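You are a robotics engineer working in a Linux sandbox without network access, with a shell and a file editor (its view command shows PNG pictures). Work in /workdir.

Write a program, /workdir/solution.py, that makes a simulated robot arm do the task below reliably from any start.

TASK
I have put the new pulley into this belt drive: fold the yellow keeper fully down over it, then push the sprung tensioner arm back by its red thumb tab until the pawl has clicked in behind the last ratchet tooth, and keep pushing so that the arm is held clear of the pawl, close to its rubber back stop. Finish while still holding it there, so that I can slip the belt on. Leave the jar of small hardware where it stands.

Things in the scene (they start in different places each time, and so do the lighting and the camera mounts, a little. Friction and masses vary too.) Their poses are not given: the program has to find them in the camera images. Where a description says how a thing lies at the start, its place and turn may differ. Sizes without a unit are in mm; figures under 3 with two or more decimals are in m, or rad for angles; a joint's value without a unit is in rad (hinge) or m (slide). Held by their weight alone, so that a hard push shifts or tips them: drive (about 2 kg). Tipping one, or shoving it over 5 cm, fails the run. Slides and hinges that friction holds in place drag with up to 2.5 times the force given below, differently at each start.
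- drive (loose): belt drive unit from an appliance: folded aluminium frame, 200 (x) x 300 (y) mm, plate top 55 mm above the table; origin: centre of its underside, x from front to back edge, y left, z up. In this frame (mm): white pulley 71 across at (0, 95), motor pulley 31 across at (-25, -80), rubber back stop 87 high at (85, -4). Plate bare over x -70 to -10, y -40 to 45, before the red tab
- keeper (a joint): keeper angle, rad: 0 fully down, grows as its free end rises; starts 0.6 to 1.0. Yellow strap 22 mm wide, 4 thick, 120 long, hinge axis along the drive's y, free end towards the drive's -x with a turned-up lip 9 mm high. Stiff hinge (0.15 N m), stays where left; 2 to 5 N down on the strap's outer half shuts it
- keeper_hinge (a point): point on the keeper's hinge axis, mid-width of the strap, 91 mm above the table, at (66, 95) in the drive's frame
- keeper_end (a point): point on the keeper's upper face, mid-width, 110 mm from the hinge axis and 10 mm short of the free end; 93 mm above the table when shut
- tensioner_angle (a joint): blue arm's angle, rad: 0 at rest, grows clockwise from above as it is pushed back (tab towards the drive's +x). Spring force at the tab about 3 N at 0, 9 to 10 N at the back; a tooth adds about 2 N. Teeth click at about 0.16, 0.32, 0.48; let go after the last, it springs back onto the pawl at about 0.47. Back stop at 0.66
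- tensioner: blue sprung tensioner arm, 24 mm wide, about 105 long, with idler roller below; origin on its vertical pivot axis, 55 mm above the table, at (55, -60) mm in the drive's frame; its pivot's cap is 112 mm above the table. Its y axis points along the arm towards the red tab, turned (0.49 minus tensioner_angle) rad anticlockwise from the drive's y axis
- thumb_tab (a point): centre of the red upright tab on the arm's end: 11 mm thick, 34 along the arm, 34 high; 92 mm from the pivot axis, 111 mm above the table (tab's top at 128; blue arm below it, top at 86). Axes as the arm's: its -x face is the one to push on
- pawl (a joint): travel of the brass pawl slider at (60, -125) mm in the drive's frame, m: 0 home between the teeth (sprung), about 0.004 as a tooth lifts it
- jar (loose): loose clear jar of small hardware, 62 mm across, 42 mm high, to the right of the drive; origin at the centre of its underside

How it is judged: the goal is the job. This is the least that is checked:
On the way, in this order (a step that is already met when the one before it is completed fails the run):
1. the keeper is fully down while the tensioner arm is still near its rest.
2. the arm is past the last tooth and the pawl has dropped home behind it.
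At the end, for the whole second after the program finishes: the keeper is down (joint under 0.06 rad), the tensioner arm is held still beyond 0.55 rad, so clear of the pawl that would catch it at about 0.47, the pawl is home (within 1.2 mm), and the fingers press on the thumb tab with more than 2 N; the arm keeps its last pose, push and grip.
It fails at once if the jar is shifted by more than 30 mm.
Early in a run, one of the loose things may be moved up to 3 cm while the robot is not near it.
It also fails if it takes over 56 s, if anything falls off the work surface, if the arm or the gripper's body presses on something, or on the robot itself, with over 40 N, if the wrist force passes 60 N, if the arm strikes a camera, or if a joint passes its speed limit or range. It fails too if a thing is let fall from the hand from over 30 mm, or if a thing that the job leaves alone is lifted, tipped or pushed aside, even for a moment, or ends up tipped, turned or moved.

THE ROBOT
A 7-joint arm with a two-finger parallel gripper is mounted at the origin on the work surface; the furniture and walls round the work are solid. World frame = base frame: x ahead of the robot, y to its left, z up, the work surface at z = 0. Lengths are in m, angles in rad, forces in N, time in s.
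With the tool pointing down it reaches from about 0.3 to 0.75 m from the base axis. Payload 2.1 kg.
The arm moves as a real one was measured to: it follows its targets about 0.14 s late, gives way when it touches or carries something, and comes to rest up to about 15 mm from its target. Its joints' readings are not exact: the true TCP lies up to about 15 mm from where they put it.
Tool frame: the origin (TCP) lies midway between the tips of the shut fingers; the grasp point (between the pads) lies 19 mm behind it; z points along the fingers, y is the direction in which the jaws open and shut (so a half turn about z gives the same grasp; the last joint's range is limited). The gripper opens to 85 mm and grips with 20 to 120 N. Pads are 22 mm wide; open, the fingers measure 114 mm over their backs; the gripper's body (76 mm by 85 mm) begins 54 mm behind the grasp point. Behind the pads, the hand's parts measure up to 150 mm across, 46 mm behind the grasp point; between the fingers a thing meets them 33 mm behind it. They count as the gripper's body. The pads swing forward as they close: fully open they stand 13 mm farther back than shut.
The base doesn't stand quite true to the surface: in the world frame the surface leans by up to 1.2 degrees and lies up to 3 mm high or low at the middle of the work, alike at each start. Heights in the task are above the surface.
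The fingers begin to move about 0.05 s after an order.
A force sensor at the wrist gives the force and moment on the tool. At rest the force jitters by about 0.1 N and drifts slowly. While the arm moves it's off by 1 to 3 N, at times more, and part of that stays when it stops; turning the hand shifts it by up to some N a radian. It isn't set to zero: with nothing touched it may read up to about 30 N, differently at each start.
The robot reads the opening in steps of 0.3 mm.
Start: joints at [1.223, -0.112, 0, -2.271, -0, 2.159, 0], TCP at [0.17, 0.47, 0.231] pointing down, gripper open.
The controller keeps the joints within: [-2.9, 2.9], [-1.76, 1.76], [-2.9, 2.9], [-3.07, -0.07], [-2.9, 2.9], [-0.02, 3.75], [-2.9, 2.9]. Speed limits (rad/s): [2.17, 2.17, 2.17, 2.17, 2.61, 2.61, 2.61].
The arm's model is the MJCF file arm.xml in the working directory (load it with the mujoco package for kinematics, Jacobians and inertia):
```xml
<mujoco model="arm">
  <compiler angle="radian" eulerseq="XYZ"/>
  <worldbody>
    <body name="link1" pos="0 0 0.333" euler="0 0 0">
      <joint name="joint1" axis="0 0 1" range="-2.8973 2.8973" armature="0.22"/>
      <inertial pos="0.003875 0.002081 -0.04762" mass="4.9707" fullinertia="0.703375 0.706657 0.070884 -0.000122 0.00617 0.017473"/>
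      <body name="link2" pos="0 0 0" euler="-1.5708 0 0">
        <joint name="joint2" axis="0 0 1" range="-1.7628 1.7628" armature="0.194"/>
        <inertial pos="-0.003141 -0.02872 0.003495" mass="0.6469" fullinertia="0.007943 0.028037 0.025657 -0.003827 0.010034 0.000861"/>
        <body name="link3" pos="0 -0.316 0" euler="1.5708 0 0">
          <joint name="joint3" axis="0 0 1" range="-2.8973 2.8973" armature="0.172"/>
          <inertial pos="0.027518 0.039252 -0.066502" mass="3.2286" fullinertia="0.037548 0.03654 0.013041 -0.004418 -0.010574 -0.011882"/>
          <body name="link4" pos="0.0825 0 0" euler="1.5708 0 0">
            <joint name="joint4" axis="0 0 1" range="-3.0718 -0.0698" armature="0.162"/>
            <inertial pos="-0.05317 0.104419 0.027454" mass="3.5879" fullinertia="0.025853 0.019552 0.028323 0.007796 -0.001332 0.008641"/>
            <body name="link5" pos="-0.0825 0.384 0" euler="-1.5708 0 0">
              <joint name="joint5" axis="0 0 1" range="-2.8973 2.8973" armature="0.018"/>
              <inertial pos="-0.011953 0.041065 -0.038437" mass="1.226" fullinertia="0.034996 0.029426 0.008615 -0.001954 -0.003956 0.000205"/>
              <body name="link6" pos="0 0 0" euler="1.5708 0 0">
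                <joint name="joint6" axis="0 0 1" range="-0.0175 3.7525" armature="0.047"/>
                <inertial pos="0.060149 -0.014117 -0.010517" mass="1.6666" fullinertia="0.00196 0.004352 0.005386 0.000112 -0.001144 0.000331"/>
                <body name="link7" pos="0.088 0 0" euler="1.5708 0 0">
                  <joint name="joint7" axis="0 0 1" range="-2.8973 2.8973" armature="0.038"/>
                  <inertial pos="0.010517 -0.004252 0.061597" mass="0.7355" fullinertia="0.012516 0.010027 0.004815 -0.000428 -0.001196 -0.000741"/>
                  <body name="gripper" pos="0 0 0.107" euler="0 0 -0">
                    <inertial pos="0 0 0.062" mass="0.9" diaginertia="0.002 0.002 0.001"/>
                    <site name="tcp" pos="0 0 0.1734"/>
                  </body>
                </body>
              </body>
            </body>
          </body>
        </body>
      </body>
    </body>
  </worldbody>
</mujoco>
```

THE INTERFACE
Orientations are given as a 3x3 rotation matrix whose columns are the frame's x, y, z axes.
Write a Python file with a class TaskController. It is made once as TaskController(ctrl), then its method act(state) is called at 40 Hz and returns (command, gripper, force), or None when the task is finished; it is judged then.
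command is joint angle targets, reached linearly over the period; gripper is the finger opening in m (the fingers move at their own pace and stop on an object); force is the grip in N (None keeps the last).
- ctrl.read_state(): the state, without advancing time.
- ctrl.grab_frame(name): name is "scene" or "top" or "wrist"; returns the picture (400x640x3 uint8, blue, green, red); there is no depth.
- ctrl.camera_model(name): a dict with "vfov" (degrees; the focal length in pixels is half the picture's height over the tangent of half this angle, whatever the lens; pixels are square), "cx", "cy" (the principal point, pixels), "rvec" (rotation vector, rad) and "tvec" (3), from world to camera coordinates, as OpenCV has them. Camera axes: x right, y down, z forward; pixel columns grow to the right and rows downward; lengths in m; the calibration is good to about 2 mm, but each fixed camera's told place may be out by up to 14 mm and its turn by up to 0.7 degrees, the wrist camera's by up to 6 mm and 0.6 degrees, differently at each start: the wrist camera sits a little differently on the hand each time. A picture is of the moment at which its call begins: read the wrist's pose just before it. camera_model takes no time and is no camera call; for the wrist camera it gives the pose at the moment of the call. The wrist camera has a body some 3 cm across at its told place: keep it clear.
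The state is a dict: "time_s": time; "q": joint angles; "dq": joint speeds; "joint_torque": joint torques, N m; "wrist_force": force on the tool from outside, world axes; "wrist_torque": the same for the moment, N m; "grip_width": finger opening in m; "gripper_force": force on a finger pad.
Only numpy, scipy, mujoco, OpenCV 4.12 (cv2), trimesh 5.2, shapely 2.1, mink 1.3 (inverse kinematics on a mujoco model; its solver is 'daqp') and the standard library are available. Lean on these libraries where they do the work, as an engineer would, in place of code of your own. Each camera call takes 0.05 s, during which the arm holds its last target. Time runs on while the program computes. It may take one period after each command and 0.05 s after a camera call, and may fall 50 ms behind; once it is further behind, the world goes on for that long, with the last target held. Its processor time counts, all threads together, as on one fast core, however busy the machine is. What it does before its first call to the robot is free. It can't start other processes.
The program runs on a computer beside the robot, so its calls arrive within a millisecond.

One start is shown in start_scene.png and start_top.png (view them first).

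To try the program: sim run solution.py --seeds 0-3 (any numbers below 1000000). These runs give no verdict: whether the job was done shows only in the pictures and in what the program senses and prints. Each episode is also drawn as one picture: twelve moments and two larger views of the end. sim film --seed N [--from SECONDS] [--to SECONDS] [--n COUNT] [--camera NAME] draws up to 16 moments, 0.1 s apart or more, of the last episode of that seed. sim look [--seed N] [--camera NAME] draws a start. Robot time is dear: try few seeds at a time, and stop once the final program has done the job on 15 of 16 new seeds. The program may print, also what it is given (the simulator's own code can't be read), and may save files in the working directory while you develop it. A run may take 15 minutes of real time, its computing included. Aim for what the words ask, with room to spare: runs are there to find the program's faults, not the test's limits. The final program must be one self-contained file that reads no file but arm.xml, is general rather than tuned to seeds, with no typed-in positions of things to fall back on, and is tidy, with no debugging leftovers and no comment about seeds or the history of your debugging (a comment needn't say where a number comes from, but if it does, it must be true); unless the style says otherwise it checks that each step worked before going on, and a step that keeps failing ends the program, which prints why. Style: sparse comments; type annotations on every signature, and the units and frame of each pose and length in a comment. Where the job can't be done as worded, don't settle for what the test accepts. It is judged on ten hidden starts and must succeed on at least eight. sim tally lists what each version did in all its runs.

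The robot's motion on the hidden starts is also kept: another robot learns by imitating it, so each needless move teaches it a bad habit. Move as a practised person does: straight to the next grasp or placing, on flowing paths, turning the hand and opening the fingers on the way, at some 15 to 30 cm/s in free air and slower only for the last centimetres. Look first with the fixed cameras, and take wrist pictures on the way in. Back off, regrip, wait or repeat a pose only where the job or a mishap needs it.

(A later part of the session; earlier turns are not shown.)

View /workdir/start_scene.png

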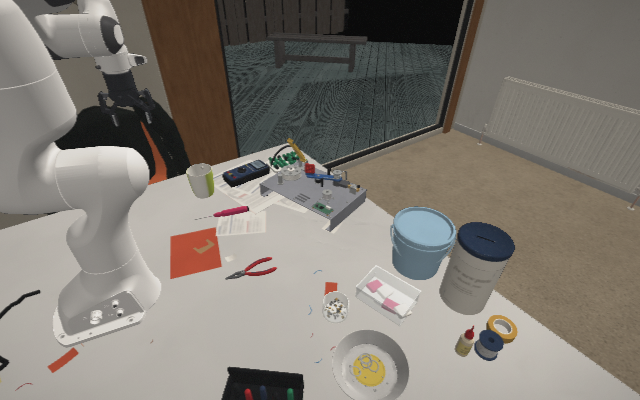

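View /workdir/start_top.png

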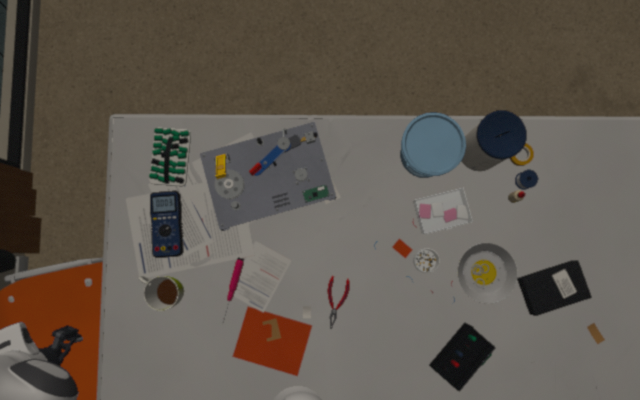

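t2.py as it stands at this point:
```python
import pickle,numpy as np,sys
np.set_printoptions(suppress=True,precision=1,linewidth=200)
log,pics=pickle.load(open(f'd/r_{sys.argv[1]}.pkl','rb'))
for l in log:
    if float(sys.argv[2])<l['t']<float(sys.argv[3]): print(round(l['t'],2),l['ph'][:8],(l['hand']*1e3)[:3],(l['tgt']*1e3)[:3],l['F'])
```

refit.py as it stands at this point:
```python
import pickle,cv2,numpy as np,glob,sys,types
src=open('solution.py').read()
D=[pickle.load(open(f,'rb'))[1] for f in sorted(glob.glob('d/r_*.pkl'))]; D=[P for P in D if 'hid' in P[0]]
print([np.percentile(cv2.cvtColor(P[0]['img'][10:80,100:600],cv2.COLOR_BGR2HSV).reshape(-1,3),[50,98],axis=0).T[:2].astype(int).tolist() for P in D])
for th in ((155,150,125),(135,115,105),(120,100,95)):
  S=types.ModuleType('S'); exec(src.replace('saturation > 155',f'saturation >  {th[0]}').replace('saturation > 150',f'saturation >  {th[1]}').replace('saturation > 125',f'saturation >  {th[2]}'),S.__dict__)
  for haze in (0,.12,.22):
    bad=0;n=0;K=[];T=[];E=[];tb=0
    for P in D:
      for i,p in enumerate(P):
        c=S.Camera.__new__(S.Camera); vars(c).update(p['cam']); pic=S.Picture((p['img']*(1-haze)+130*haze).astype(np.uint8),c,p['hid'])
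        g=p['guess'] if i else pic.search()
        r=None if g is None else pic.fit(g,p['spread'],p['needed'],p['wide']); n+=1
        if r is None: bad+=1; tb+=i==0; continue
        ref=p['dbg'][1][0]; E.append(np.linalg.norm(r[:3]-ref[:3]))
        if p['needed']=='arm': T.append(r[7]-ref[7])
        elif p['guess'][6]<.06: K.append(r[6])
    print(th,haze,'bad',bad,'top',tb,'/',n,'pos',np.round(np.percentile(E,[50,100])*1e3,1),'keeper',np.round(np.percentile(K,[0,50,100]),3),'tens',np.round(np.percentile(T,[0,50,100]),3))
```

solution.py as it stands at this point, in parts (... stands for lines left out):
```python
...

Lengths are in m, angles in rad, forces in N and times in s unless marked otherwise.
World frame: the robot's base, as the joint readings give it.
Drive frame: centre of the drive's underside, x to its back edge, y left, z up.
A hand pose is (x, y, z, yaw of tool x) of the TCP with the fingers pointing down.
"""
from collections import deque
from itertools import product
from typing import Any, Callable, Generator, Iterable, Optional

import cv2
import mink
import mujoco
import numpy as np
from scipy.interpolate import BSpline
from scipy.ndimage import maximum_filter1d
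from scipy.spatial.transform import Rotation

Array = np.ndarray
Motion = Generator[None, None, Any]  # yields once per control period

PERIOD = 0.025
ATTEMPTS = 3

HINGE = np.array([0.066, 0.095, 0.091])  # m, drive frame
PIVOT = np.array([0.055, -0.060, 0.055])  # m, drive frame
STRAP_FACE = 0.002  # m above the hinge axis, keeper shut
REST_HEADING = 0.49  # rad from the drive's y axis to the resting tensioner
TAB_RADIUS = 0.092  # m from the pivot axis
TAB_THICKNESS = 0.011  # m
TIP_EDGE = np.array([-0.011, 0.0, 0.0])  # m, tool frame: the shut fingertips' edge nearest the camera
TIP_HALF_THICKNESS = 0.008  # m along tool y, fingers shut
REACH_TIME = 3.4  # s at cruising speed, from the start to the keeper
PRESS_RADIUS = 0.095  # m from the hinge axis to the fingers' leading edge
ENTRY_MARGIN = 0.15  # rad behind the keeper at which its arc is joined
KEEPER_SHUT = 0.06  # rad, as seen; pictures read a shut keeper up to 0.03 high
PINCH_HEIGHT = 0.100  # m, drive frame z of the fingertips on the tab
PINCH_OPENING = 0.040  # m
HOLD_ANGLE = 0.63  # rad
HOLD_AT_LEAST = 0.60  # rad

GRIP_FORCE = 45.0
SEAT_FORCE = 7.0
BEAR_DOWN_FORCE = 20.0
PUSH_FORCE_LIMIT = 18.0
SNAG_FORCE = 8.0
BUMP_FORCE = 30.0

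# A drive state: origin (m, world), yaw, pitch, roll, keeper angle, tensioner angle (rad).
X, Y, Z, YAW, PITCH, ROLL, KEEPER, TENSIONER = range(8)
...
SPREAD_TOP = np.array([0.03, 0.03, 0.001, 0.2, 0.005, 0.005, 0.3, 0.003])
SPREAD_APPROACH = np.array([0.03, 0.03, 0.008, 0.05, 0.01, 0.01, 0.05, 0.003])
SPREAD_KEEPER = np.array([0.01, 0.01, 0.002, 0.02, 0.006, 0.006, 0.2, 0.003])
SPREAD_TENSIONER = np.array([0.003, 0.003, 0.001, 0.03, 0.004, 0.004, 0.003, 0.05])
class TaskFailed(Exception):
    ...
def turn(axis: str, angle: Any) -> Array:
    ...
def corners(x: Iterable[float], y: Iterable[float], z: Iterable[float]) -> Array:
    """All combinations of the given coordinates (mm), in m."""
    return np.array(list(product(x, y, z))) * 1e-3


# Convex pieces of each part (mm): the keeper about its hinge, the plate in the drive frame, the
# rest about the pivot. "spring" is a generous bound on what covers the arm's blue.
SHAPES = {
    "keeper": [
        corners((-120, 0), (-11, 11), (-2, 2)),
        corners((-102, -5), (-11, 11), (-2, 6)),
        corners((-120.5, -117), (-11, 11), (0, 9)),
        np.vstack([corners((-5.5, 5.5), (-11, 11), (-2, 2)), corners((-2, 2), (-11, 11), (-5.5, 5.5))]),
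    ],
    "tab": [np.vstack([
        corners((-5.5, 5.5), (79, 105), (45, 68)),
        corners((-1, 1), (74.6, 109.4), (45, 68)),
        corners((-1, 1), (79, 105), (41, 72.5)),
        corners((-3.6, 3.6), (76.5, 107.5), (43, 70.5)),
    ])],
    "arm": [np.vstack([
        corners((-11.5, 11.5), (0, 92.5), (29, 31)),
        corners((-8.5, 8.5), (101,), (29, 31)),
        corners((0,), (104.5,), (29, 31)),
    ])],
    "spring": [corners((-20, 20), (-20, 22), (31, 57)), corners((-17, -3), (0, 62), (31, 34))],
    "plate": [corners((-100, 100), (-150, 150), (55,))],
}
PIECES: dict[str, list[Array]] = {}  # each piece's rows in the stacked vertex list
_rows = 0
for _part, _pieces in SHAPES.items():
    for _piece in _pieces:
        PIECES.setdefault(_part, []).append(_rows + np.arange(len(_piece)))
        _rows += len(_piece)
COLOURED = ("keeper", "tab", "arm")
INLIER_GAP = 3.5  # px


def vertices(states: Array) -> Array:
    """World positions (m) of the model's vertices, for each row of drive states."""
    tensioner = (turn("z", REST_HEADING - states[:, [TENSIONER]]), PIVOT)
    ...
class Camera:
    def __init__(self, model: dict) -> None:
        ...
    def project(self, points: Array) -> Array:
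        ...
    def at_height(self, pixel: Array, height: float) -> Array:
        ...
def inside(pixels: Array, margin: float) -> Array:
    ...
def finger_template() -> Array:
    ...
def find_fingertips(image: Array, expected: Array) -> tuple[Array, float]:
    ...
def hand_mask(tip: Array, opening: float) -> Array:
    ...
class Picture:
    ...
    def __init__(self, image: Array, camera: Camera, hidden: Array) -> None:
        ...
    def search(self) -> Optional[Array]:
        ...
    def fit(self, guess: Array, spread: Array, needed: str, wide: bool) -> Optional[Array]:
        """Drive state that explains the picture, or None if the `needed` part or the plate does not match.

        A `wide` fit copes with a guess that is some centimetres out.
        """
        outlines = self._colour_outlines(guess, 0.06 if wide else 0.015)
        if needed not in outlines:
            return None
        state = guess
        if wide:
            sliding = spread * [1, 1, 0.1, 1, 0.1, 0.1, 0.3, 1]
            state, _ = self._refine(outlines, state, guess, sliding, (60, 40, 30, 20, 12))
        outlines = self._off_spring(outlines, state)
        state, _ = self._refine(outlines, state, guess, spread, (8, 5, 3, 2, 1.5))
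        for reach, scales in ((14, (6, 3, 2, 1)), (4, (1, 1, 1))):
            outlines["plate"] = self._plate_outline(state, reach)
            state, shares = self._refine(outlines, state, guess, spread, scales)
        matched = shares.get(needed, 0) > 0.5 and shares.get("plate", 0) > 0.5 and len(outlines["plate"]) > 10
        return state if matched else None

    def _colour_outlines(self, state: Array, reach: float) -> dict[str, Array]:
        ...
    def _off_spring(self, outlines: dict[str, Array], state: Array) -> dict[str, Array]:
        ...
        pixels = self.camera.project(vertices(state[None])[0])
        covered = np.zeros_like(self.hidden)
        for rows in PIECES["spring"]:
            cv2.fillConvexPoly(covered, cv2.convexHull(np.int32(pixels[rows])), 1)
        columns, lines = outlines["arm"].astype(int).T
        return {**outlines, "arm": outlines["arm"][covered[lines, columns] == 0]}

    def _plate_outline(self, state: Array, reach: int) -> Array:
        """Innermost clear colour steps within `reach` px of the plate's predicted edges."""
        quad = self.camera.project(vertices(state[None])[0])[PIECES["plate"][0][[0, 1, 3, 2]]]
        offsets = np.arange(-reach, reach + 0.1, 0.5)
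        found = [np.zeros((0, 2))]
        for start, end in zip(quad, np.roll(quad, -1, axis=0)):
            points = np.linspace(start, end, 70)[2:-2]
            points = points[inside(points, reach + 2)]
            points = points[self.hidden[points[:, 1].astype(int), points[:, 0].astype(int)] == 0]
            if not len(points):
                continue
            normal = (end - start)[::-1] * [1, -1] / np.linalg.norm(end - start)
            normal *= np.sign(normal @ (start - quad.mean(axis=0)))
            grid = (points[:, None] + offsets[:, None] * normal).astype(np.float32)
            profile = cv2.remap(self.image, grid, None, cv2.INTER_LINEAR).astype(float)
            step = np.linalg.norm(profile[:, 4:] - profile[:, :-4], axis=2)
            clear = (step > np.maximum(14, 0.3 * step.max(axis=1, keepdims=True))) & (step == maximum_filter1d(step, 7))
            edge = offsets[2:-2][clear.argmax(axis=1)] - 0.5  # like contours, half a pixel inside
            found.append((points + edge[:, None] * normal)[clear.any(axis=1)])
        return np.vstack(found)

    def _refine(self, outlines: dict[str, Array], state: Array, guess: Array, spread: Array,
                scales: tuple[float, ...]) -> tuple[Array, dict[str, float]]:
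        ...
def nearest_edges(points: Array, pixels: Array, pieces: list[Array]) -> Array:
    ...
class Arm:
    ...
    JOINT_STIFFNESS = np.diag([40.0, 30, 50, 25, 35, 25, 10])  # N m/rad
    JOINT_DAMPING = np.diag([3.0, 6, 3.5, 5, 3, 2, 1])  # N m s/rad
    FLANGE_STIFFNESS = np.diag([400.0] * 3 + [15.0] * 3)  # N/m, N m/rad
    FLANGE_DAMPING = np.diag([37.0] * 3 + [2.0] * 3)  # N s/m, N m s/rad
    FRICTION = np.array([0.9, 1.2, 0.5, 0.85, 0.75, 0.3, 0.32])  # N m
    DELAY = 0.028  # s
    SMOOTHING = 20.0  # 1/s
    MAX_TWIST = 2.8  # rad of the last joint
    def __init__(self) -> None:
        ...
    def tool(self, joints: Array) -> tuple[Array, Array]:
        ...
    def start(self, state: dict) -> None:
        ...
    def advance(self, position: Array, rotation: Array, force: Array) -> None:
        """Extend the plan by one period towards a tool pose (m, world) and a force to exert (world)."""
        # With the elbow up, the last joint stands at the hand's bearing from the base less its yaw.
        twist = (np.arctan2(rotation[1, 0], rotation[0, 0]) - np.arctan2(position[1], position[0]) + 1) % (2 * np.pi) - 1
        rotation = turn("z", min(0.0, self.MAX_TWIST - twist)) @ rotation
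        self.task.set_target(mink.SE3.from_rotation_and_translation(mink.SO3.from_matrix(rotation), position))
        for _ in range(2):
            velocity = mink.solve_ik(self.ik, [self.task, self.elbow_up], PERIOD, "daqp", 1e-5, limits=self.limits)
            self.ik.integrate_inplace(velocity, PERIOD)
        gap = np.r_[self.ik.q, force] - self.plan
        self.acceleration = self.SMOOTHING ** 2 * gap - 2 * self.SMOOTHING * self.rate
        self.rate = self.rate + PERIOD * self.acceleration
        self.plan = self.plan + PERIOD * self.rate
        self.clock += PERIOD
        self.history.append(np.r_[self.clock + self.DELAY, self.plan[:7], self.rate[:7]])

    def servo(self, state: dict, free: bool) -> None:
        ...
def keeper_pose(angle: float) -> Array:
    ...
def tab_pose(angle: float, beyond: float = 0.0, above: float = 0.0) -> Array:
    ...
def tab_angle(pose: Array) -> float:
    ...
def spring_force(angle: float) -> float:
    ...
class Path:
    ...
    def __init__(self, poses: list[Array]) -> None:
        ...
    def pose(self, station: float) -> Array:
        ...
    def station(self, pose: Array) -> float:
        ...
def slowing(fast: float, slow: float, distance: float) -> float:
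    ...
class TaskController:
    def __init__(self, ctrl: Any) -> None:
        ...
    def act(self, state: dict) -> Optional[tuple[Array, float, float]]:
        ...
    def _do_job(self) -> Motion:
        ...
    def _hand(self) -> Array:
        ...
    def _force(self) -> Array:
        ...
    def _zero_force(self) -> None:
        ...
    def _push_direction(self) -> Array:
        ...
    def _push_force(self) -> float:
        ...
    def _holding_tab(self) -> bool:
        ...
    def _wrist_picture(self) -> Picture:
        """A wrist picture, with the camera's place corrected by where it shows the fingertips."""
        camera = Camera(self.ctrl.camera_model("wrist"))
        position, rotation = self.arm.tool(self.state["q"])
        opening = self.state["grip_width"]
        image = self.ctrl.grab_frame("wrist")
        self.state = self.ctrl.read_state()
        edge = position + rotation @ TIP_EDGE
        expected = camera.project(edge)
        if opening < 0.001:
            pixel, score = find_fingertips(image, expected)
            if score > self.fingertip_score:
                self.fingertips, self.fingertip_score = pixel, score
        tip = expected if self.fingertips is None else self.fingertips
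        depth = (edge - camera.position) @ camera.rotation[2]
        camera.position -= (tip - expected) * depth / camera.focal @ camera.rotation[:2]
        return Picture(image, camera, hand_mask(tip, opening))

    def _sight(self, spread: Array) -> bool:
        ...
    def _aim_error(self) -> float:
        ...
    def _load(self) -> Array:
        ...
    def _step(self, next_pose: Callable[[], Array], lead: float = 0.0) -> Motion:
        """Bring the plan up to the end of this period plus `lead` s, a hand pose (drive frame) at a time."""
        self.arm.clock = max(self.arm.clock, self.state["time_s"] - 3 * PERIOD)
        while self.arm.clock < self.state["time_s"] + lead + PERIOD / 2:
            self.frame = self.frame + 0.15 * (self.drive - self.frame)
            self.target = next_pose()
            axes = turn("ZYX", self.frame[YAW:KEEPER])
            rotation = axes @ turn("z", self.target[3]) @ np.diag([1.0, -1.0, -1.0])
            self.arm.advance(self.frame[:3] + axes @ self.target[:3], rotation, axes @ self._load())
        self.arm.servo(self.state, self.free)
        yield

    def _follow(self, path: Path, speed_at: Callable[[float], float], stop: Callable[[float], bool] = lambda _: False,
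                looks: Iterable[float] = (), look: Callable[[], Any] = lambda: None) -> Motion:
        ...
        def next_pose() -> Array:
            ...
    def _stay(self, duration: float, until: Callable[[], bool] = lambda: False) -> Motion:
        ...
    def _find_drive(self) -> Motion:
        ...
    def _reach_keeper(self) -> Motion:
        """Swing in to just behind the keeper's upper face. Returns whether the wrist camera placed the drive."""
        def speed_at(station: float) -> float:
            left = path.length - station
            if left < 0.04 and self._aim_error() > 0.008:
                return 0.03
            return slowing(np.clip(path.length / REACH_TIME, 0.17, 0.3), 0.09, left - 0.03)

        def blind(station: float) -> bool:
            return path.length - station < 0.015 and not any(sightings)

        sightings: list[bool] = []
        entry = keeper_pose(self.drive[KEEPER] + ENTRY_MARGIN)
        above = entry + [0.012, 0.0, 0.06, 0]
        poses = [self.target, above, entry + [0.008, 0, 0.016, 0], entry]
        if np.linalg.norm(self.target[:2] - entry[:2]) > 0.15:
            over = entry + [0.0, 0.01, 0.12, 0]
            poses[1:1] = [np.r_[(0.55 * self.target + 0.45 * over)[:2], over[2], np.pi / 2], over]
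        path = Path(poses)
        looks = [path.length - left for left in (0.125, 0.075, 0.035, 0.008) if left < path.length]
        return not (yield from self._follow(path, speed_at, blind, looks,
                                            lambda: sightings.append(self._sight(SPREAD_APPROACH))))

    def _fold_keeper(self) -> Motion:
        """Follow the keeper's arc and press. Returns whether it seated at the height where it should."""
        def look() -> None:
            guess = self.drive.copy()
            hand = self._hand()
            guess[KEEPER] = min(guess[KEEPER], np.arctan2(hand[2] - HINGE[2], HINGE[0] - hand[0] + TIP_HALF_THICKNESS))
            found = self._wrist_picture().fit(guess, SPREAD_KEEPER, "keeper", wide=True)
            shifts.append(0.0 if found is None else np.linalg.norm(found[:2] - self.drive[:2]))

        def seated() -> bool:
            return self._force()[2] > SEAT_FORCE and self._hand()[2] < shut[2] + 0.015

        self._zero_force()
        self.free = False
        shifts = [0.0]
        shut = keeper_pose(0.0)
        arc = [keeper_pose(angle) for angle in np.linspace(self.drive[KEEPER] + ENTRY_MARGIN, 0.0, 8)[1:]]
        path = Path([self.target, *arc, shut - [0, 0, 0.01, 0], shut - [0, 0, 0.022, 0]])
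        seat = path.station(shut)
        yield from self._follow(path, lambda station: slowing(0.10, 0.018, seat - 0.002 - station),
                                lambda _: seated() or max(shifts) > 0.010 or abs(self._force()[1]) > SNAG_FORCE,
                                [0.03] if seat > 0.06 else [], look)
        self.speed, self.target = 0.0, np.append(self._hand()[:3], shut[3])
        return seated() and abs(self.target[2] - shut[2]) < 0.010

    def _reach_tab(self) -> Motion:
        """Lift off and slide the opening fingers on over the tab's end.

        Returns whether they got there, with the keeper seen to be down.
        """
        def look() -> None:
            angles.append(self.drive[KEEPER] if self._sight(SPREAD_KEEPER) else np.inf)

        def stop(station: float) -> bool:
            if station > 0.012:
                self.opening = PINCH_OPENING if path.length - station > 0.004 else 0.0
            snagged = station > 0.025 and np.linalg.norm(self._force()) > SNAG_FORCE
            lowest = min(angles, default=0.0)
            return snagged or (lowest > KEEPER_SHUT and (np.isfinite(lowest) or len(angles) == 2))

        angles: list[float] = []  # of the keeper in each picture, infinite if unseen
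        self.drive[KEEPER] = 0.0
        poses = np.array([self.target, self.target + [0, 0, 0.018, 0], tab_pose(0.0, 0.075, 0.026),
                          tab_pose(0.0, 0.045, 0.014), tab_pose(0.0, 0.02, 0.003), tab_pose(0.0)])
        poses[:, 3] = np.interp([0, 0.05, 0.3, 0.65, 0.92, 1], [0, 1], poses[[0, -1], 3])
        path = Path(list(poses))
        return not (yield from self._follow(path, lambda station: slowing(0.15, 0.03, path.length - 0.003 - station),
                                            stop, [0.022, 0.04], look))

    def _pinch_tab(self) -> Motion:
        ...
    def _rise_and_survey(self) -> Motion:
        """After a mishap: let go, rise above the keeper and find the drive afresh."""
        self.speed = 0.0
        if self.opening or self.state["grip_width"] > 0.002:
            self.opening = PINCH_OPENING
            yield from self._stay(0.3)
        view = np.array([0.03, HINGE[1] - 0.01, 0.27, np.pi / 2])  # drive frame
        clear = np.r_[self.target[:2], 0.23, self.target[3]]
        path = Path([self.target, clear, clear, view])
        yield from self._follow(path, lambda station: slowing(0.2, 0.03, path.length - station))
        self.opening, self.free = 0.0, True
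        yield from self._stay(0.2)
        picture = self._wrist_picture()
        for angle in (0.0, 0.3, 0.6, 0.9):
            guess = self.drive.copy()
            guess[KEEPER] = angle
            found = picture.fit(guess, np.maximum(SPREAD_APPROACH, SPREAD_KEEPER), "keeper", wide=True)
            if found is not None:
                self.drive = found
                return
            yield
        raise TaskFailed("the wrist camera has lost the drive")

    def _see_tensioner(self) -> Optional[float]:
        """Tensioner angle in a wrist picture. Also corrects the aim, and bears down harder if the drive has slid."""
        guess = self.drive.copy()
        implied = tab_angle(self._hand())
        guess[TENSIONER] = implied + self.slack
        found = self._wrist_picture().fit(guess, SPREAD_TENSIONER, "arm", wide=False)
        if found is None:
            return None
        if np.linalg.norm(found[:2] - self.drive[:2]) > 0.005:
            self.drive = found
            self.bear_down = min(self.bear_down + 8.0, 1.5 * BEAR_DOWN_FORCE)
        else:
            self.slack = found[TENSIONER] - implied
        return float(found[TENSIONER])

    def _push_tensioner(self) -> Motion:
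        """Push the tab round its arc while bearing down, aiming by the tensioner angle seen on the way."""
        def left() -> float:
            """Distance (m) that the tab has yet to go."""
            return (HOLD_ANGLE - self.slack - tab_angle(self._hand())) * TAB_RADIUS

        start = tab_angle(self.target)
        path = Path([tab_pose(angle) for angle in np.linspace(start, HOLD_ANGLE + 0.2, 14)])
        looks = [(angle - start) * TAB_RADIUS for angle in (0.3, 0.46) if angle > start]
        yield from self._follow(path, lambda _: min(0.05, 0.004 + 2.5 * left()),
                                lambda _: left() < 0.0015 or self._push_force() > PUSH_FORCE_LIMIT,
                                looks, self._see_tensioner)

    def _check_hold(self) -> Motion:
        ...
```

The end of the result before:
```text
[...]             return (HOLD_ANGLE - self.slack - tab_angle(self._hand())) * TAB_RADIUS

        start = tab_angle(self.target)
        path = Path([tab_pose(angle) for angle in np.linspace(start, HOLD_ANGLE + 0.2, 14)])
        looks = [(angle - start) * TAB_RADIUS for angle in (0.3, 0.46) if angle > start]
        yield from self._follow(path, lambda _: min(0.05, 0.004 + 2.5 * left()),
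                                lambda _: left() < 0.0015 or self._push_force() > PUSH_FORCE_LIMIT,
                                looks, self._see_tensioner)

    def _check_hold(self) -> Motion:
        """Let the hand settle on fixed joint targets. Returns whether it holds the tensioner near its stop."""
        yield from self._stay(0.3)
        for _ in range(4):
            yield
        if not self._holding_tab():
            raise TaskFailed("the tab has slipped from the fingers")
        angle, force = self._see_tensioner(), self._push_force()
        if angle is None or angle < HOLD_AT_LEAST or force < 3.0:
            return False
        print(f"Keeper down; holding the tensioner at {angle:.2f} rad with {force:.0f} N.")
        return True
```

```bash
cd /workdir; python - <<'E'
s=open('solution.py').read()
def rep(a,b):
    global s
    assert s.count(a)==1,a
    s=s.replace(a,b)
a=s.index("PIECES: dict"); b=s.index('COLOURED = (')
s=s[:a]+'''_ROW = count()
# Each piece's rows in the stacked list of vertices.
PIECES = {part: [np.array([next(_ROW) for _ in piece]) for piece in pieces] for part, pieces in SHAPES.items()}
'''+s[b:]
rep("from itertools import product","from itertools import count, product")
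rep('''        twist = (np.arctan2(rotation[1, 0], rotation[0, 0]) - np.arctan2(position[1], position[0]) + 1) % (2 * np.pi) - 1
''','''        yaw, bearing = np.arctan2(rotation[1, 0], rotation[0, 0]), np.arctan2(position[1], position[0])
        twist = (yaw - bearing + 1) % (2 * np.pi) - 1
''')
rep("GRIP_FORCE = 45.0\n","# Forces, N\nGRIP_FORCE = 45.0\n")
rep("        entry = keeper_pose(self.drive[KEEPER] + ENTRY_MARGIN)\n","        entry = keeper_pose(self.drive[KEEPER] + ENTRY_MARGIN)  # this and the offsets below: m, drive frame\n")
rep("if left < path.length]\n","if left < path.length]  # m along the path\n")
rep("        shifts = [0.0]\n        shut = keeper_pose(0.0)\n","        shifts = [0.0]  # m that the drive is seen to have moved\n        shut = keeper_pose(0.0)  # m, drive frame\n")
rep("tab_pose(0.0, 0.02, 0.003), tab_pose(0.0)])\n","tab_pose(0.0, 0.02, 0.003), tab_pose(0.0)])  # m, drive frame\n")
rep("np.pi / 2])  # drive frame\n        clear = np.r_[self.target[:2], 0.23, self.target[3]]\n","np.pi / 2])  # m, drive frame\n        clear = np.r_[self.target[:2], 0.23, self.target[3]]  # m, drive frame\n")
rep("for angle in (0.3, 0.46) if angle > start]\n","for angle in (0.3, 0.46) if angle > start]  # m along the path\n")
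rep("        edge = position + rotation @ TIP_EDGE\n","        edge = position + rotation @ TIP_EDGE  # m, world\n")
rep("self.frame = self.frame + 0.15 * (self.drive - self.frame)","self.frame = self.frame + GLIDE * (self.drive - self.frame)")
rep("ATTEMPTS = 3\n","ATTEMPTS = 3\nGLIDE = 0.15  # share of a change in the drive's estimate that the hand takes up each period\n")
open('solution.py','w').write(s)
E
awk 'length>120{print FILENAME": "FNR}' solution.py
cat solution.py hooks.py > f2.py; cat >> f2.py <<'E'
_B2=TaskController
class TaskController(_B2):
    def _push_tensioner(s):
        if s.bear_down==20: s.bear_down=-5.0
        yield from super()._push_tensioner()
E
sim run f2.py --seeds 1 | tail -22
```

```text
    2.90 True ([623, 20, 9, 207, -1, 15, 693, 0], 'k110:1.00 p101:1.00') 0.012 
    3.17 True ([623, 18, 8, 200, -21, 12, 723, -3], 'k127:0.99 t124:1.00 p120:1.00') 0.024 
    3.42 True ([624, 18, 8, 202, -29, 12, 732, -2], 'k151:0.97 t155:1.00 a132:1.00 p118:1.00') 0.020 
    3.73 True ([624, 17, 8, 202, -31, 12, 734, -2], 'k150:0.93 t88:1.00 a130:1.00 p97:1.00') 0.020 
      3.80 _fold_keeper hand [16.6, 95.5, 171.6, 1568.4] F [0.2, -0.2, -0.2] 0.0
    4.12 True ([623, 17, 9, 197, -29, 12, 648, -2], 'k127:0.98 t110:1.00 a149:0.90 p93:1.00') 0.020 
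      5.03 _reach_tab hand [-19.9, 95.7, 93.2, 1567.4] F [-3.5, 1.0, 11.0] 0.0
    5.33 True ([623, 16, 10, 196, -34, 13, 5, -2], 'k130:0.84 t108:0.96 a100:0.71 p34:1.00') 0.015 
    5.45 True ([623, 16, 10, 195, -32, 12, 6, -1], 'k144:0.85 t141:0.99 a90:1.00 p61:1.00') 0.018 
      6.08 _pinch_tab hand [10.2, 24.1, 101.1, 2053.4] F [0.5, 0.8, 0.7] 0.0305
      6.22 _push_tensioner hand [12.6, 22.6, 100.8, 2060.7] F [-0.9, -3.3, 0.2] 0.0102
    6.85 True ([623, 15, 7, 204, -33, 13, 6, 261], 't54:1.00 a73:1.00 p65:1.00') 0.008 implied 0.300
    7.15 True ([624, 15, 7, 196, -33, 13, 6, 414], 't54:1.00 a72:1.00 p64:1.00') 0.008 implied 0.478
      7.50 _check_hold hand [69.3, 31.0, 100.5, 1497.8] F [-2.7, -2.6, -5.3] 0.0102
    7.90 False ([628, 12, 10, 213, -32, 13, 6, 594], 't54:1.00 a70:1.00 p4:1.00') 0.008 implied 0.663
    8.35 False ([628, 12, 10, 212, -32, 13, 6, 594], 't54:1.00 a69:1.00 p4:1.00') 0.007 implied 0.663
    8.82 False ([628, 12, 10, 213, -32, 13, 6, 594], 't54:1.00 a70:1.00 p4:1.00') 0.008 implied 0.663
    Giving up: the tensioner is not seen to be held near its back stop.
      8.82  hand [70.9, 30.8, 100.6, 1479.1] F [-0.9, -2.5, -6.3] 0.0102
    tips [236. 279.] 0.96 q7 min -2.22
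seed 1 drawn, picture: /workdir/pics/film_24_1.png
1 run
```

```bash
cd /workdir; python t2.py 1_-7_-3 6.7 7.8; python plot.py 1_-7_-3; python -c "
import cv2; m=cv2.imread('m.png'); cv2.imwrite('m.png',m[800:1600])"
```

View /workdir/m.png

View /workdir/pics/film_24_1.png

```text
6.72 _push_te [ 29.   29.4 100.9] [ 34.9  29.7 100. ] [-5.5 -1.3 -3.1]
6.75 _push_te [ 30.4  29.8 100.9] [ 36.1  30.  100. ] [-5.7 -1.1 -3.2]
6.78 _push_te [ 31.5  30.2 100.9] [ 37.3  30.2 100. ] [-6.4 -0.7 -3.9]
6.8 _push_te [ 32.6  30.4 100.9] [ 38.5  30.5 100. ] [-6.3  0.3 -4.6]
6.83 _push_te [ 33.7  30.7 100.9] [ 41.   30.9 100. ] [-6.8  0.1 -4.8]
6.9 _push_te [ 37.4  31.6 100.8] [ 43.5  31.2 100. ] [-6.9 -0.1 -4.3]
6.92 _push_te [ 38.6  31.9 100.8] [ 44.7  31.4 100. ] [-7.7 -0.6 -3.1]
6.95 _push_te [ 39.7  32.1 100.8] [ 46.   31.5 100. ] [-8.6 -0.2 -3. ]
6.97 _push_te [ 40.7  32.2 100.8] [ 47.2  31.6 100. ] [-6.3  0.3 -5.5]
7.0 _push_te [ 42.3  32.4 100.8] [ 48.5  31.7 100. ] [-5.9 -0.3 -6.2]
7.03 _push_te [ 43.9  32.6 100.7] [ 49.7  31.8 100. ] [-6.9  0.1 -3.1]
7.05 _push_te [ 45.4  32.8 100.7] [ 51.   31.8 100. ] [-7.1 -0.7 -3.8]
7.08 _push_te [ 46.5  33.  100.7] [ 52.2  31.9 100. ] [-7.9 -0.9 -3.5]
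7.1 _push_te [ 47.6  33.  100.7] [ 53.5  31.9 100. ] [-8.   0.5 -4.4]
7.12 _push_te [ 48.9  33.  100.7] [ 56.   31.9 100. ] [-7.5 -0.  -4.8]
7.2 _push_te [ 53.9  32.7 100.7] [ 58.2  31.9 100. ] [-6.8  0.4 -4.9]
7.22 _push_te [ 55.7  32.5 100.6] [ 59.2  31.8 100. ] [-5.7 -1.7 -5.1]
7.25 _push_te [ 57.5  32.3 100.6] [ 60.1  31.8 100. ] [-4.8 -2.  -5.5]
7.28 _push_te [ 59.2  32.1 100.6] [ 60.9  31.7 100. ] [-3.6 -2.9 -6.3]
7.3 _push_te [ 60.9  32.  100.6] [ 61.6  31.7 100. ] [-3.5 -3.  -6.1]
7.33 _push_te [ 62.5  31.8 100.5] [ 62.2  31.7 100. ] [-3.4 -2.6 -5.4]
7.35 _push_te [ 64.   31.6 100.5] [ 62.7  31.6 100. ] [-3.4 -2.6 -5.4]
7.38 _push_te [ 65.2  31.4 100.5] [ 63.1  31.6 100. ] [-2.9 -2.8 -5.3]
7.4 _push_te [ 66.4  31.3 100.5] [ 63.5  31.5 100. ] [-2.7 -2.9 -5.6]
7.42 _push_te [ 67.3  31.2 100.5] [ 63.8  31.5 100. ] [-2.9 -2.6 -5.6]
7.45 _push_te [ 68.1  31.1 100.5] [ 64.   31.5 100. ] [-2.6 -2.3 -5.4]
7.47 _push_te [ 68.8  31.1 100.5] [ 64.2  31.5 100. ] [-2.7 -2.6 -5.4]
7.5 _check_h [ 69.3  31.  100.5] [ 64.2  31.5 100. ] [-2.7 -2.6 -5.3]
7.53 _check_h [ 69.8  30.9 100.5] [ 64.2  31.5 100. ] [-3.  -2.7 -5.7]
7.55 _check_h [ 70.2  30.9 100.5] [ 64.2  31.5 100. ] [-2.7 -2.7 -5.7]
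7.58 _check_h [ 70.5  30.9 100.5] [ 64.2  31.5 100. ] [-2.6 -2.7 -5.8]
7.6 _check_h [ 70.6  30.8 100.5] [ 64.2  31.5 100. ] [-2.4 -2.5 -6. ]
7.62 _check_h [ 70.7  30.8 100.5] [ 64.2  31.5 100. ] [-2.4 -2.6 -6.3]
7.65 _check_h [ 70.8  30.8 100.5] [ 64.2  31.5 100. ] [-2.4 -2.9 -6.4]
7.67 _check_h [ 70.8  30.8 100.5] [ 64.2  31.5 100. ] [-0.3 -3.  -7. ]
7.7 _check_h [ 70.8  30.8 100.5] [ 64.2  31.5 100. ] [-1.  -2.7 -6.6]
7.72 _check_h [ 70.9  30.8 100.6] [ 64.2  31.5 100. ] [-1.  -2.5 -6.3]
7.75 _check_h [ 70.9  30.8 100.6] [ 64.2  31.5 100. ] [-0.9 -2.6 -6.3]
7.78 _check_h [ 70.9  30.8 100.6] [ 64.2  31.5 100. ] [-0.9 -2.4 -6.3]
```

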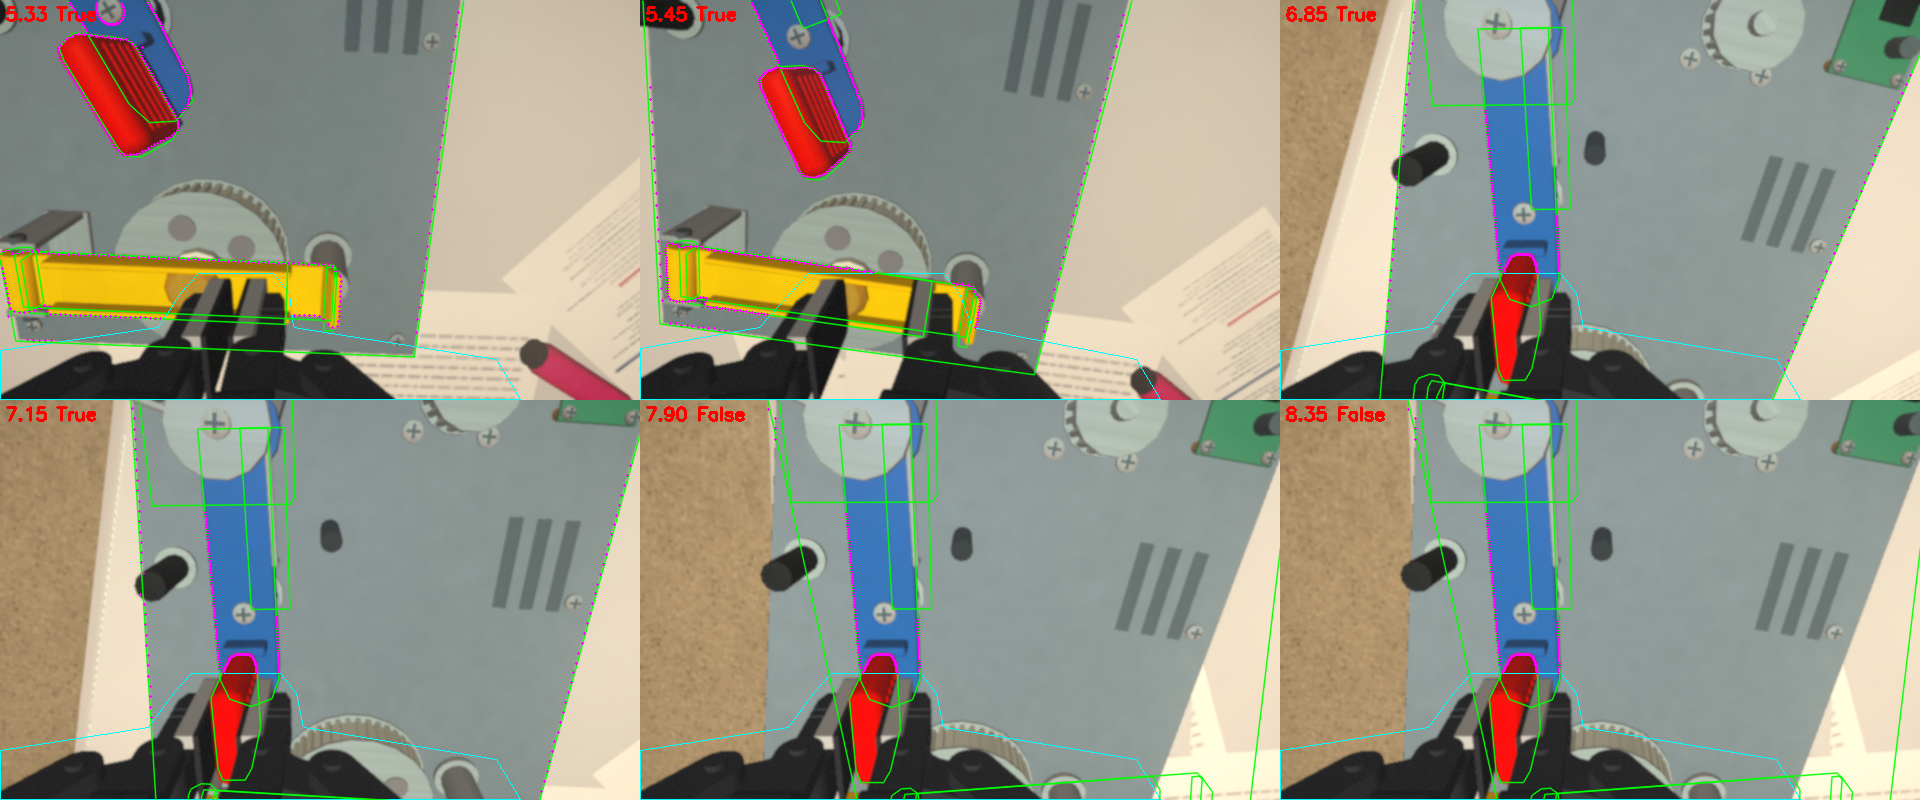

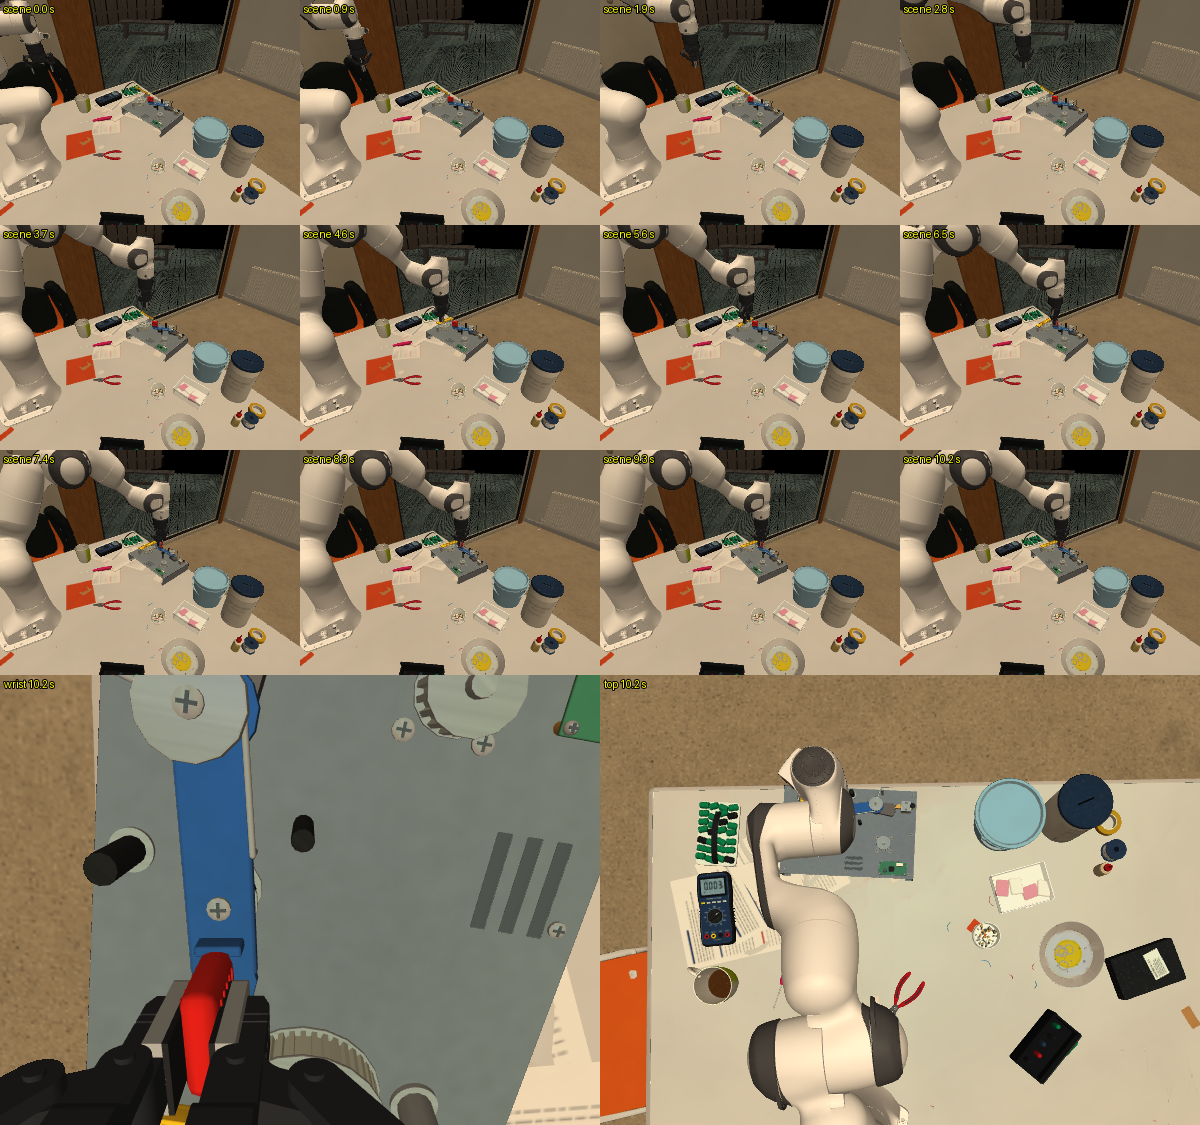

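```bash
cd /workdir; python - <<'E'
s=open('solution.py').read()
def rep(a,b):
    global s
    assert s.count(a)==1,a
    s=s.replace(a,b)
a=s.index("    def _see_tensioner"); b=s.index("    def _push_tensioner")
s=s[:a]+'''    def _see_tensioner(self) -> Optional[float]:
        """Tensioner angle in a wrist picture. Also corrects the aim, and bears down harder if the drive has slid."""
        implied = tab_angle(self._hand())
        picture = self._wrist_picture()
        for swivel in (0.0, 0.08, 0.16, 0.24):  # rad; a sliding drive turns with the tensioner, about its pivot
            guess = self.drive.copy()
            guess[[YAW, TENSIONER]] = self.drive[YAW] - swivel, implied + self.slack - swivel
            guess[:3] += (turn("z", self.drive[YAW]) - turn("z", guess[YAW])) @ PIVOT
            found = picture.fit(guess, SPREAD_TENSIONER, "arm", wide=False)
            if found is not None:
                break
        else:
            return None
        if np.linalg.norm(found[:2] - self.drive[:2]) > 0.006:
            self.drive, self.frame = found, found.copy()
            self.target, self.slack = tab_pose(found[TENSIONER]), 0.0
            self.bear_down = min(self.bear_down + 10.0, 1.5 * BEAR_DOWN_FORCE)
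        else:
            self.slack = found[TENSIONER] - implied
        return float(found[TENSIONER])

'''+s[b:]
rep('''        start = tab_angle(self.target)
''','''        def stop(_: float) -> bool:
            slid = self.drive is not drive
            return slid or left() < 0.0015 or self._push_force() > PUSH_FORCE_LIMIT

        drive, start = self.drive, tab_angle(self.target)
''')
rep('''        yield from self._follow(path, lambda _: min(0.05, 0.004 + 2.5 * left()),
                                lambda _: left() < 0.0015 or self._push_force() > PUSH_FORCE_LIMIT,
                                looks, self._see_tensioner)
''','''        yield from self._follow(path, lambda _: min(0.05, 0.004 + 2.5 * left()), stop, looks, self._see_tensioner)
''')
open('solution.py','w').write(s)
E
awk 'length>120{print FILENAME": "FNR}' solution.py
cat solution.py hooks.py > f2.py; cat >> f2.py <<'E'
_B2=TaskController
class TaskController(_B2):
    def _push_tensioner(s):
        if s.bear_down==20: s.bear_down=-5.0
        yield from super()._push_tensioner()
E
sim run f2.py --seeds 1 | tail -17
```

```text
      6.08 _pinch_tab hand [10.2, 24.1, 101.1, 2053.4] F [0.5, 0.8, 0.7] 0.0305
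      6.22 _push_tensioner hand [12.6, 22.6, 100.8, 2060.7] F [-0.9, -3.3, 0.2] 0.0102
    6.85 True ([623, 15, 7, 204, -33, 13, 6, 261], 't54:1.00 a73:1.00 p65:1.00') 0.007 implied 0.300
    7.15 True ([624, 15, 7, 196, -33, 13, 6, 414], 't54:1.00 a72:1.00 p64:1.00') 0.007 implied 0.478
      7.50 _check_hold hand [69.3, 31.0, 100.5, 1497.8] F [-2.7, -2.6, -5.3] 0.0102
    7.90 False ([628, 12, 10, 213, -32, 13, 6, 594], 't54:1.00 a70:1.00 p4:1.00') 0.008 implied 0.663
    7.90 False ([633, 18, 10, 127, -32, 13, 6, 509], 't54:1.00 a69:1.00 p8:1.00') 0.008 implied 0.663
    7.90 True ([637, 22, 10, 51, -32, 13, 6, 433], 't54:1.00 a68:1.00 p12:0.75') 0.008 implied 0.663
      7.90 _push_tensioner hand [51.5, 35.1, 101.1, 1623.7] F [-0.6, -2.6, -6.4] 0.0102
    8.00 True ([637, 22, 10, 51, -32, 13, 6, 431], 't54:1.00 a75:1.00 p12:0.67') 0.008 implied 0.470
      8.57 _check_hold hand [69.2, 34.3, 100.3, 1435.0] F [-8.4, -0.0, 4.8] 0.0102
    8.97 True ([637, 22, 9, 41, -32, 13, 6, 624], 't54:1.00 a77:1.00 p14:1.00') 0.008 implied 0.649
    Keeper down; holding the tensioner at 0.62 rad with 8 N.
      8.97  hand [70.1, 34.2, 100.3, 1424.3] F [-8.5, 0.0, 4.8] 0.0102
    tips [236. 279.] 0.96 q7 min -2.22
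seed 1 drawn, picture: /workdir/pics/film_25_1.png
1 run
```

View /workdir/pics/film_25_1.png

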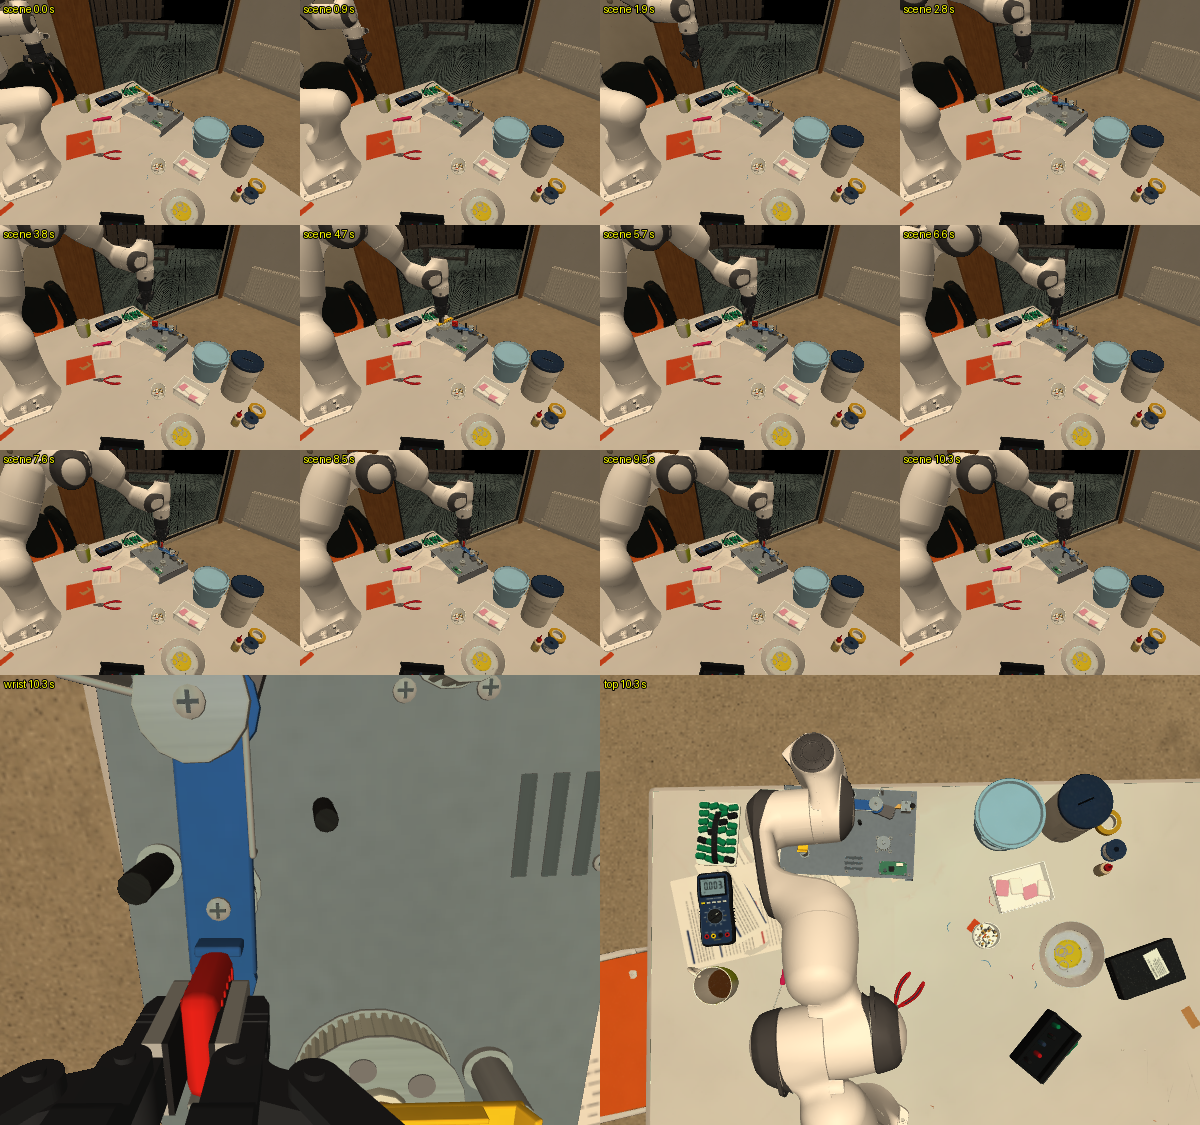

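```bash
cd /workdir; python - <<'E'
s=open('solution.py').read()
def rep(a,b):
    global s
    assert s.count(a)==1,a
    s=s.replace(a,b)
rep('''            outlines["plate"] = self._plate_outline(state, reach)
''','''            outlines["plate"], coverage = self._plate_outline(state, reach)
''')
rep('''shares.get("plate", 0) > 0.5 and len(outlines["plate"]) > 10''','''shares.get("plate", 0) * coverage > 0.55''')
rep('''reach: int) -> Array:
        """Innermost clear colour steps within `reach` px of the plate's predicted edges."""''','''reach: int) -> tuple[Array, float]:
        """Innermost clear colour steps within `reach` px of the plate's predicted edges, and the share found."""''')
rep("        found = [np.zeros((0, 2))]\n","        found, sought = [np.zeros((0, 2))], 0\n")
rep('''        return np.vstack(found)
''','''            sought += len(points)
        outline = np.vstack(found)
        return outline, len(outline) / max(sought, 20)
''')
rep("for swivel in (0.0, 0.08, 0.16, 0.24):  #","for swivel in np.arange(6) * 0.06:  #")
open('solution.py','w').write(s)
E
cat > refit.py <<'E'
import pickle,cv2,numpy as np,glob,solution as S
o=S.Picture._plate_outline; last=[0]
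def po(s,*a): r=o(s,*a); last[0]=r[1]; return r
S.Picture._plate_outline=po
for f in sorted(glob.glob('d/r_*.pkl')):
    P=pickle.load(open(f,'rb'))[1]
    if 'hid' not in P[0]: continue
    out=[]
    for p in P:
        c=S.Camera.__new__(S.Camera); vars(c).update(p['cam']); r=S.Picture(p['img'],c,p['hid']).fit(p['guess'],p['spread'],p['needed'],p['wide']); out.append(f"{last[0]:.2f}{'' if r is not None else 'X'}")
    print(f,*out)
E
python refit.py; cat solution.py hooks.py > f2.py; cat >> f2.py <<'E'
_B2=TaskController
class TaskController(_B2):
    def _push_tensioner(s):
        if s.bear_down==20: s.bear_down=-5.0
        yield from super()._push_tensioner()
E
sim run f2.py --seeds 1 | tail -17
```

```text
d/r_-0_-2_-10.pkl 1.00 1.00 0.98 0.90 0.88 0.98 1.00 0.97 1.00 1.00 0.94
d/r_-0_0_6.pkl 1.00 1.00 0.97 0.92 0.90 0.99 1.00 0.77 0.98 0.98 0.97
d/r_-4_-2_-5.pkl 1.00 1.00 0.98 0.89 0.86 1.00 0.98 0.91 0.85 0.92 1.00 0.98 1.00 1.00 1.00
d/r_-4_9_1.pkl 1.00 1.00 0.96 0.91 0.94 1.00 1.00 1.00 1.00 1.00 0.96
d/r_-8_-1_-2.pkl 1.00 1.00 1.00 0.94 0.87 0.92 1.00 0.98 0.98 1.00 1.00
d/r_1_-7_-3.pkl 1.00 1.00 1.00 0.94 0.87 0.90 1.00 1.00 0.98 0.98 0.09X 0.15X 0.20X 0.20X 0.34X
d/r_2_-7_1.pkl 1.00 1.00 1.00 0.94 0.86 0.91 1.00 1.00 0.98 1.00 1.00
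d/r_2_-8_-2.pkl 1.00 1.00 1.00 0.98 0.91 0.90 0.94 0.97 1.00 1.00 1.00
d/r_2_12_7.pkl 1.00 1.00 1.00 0.94 0.87 0.94 1.00 0.99 0.98 0.98 0.95
d/r_3_0_0.pkl 1.00 1.00 1.00 0.96 0.87 0.93 1.00 0.99 0.98 1.00 0.97
d/r_4_7_-12.pkl 1.00 1.00 0.96 0.93 0.89 0.99 0.98 1.00 1.00 1.00 0.94
    6.85 True ([623, 15, 7, 204, -33, 13, 6, 261], 't54:1.00 a73:1.00 p65:1.00') 0.006 implied 0.300
    7.15 True ([624, 15, 7, 196, -33, 13, 6, 414], 't54:1.00 a72:1.00 p64:1.00') 0.007 implied 0.478
      7.50 _check_hold hand [69.3, 31.0, 100.5, 1497.8] F [-2.7, -2.6, -5.3] 0.0102
    7.90 False ([628, 12, 10, 213, -32, 13, 6, 594], 't54:1.00 a70:1.00 p4:1.00') 0.004 implied 0.663
    7.90 False ([632, 16, 10, 151, -32, 13, 6, 531], 't54:1.00 a69:1.00 p7:1.00') 0.008 implied 0.663
    7.90 False ([635, 20, 10, 89, -32, 13, 6, 471], 't54:1.00 a69:1.00 p10:1.00') 0.008 implied 0.663
    7.90 False ([639, 24, 10, 18, -32, 12, 6, 400], 't54:1.00 a68:1.00 p14:1.00') 0.008 implied 0.663
    7.90 True ([644, 29, 8, -58, -33, 14, 6, 322], 't54:1.00 a68:1.00 p62:1.00') 0.008 implied 0.663
      7.90 _push_tensioner hand [40.8, 33.2, 103.1, 1732.8] F [-0.3, -2.6, -6.4] 0.0102
    8.20 True ([644, 29, 7, -58, -33, 14, 6, 418], 't54:1.00 a76:1.00 p62:1.00') 0.008 implied 0.459
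      8.75 _check_hold hand [68.0, 33.6, 101.9, 1438.5] F [-9.1, -1.0, 7.1] 0.0102
    9.15 True ([643, 29, 9, -66, -32, 15, 8, 630], 'k98:0.94 t54:1.00 a76:1.00 p41:1.00') 0.012 implied 0.638
    Keeper down; holding the tensioner at 0.63 rad with 9 N.
      9.15  hand [68.9, 33.5, 101.9, 1427.8] F [-9.1, -0.8, 6.9] 0.0102
    tips [236. 279.] 0.96 q7 min -2.22
seed 1 drawn, picture: /workdir/pics/film_26_1.png
1 run
```

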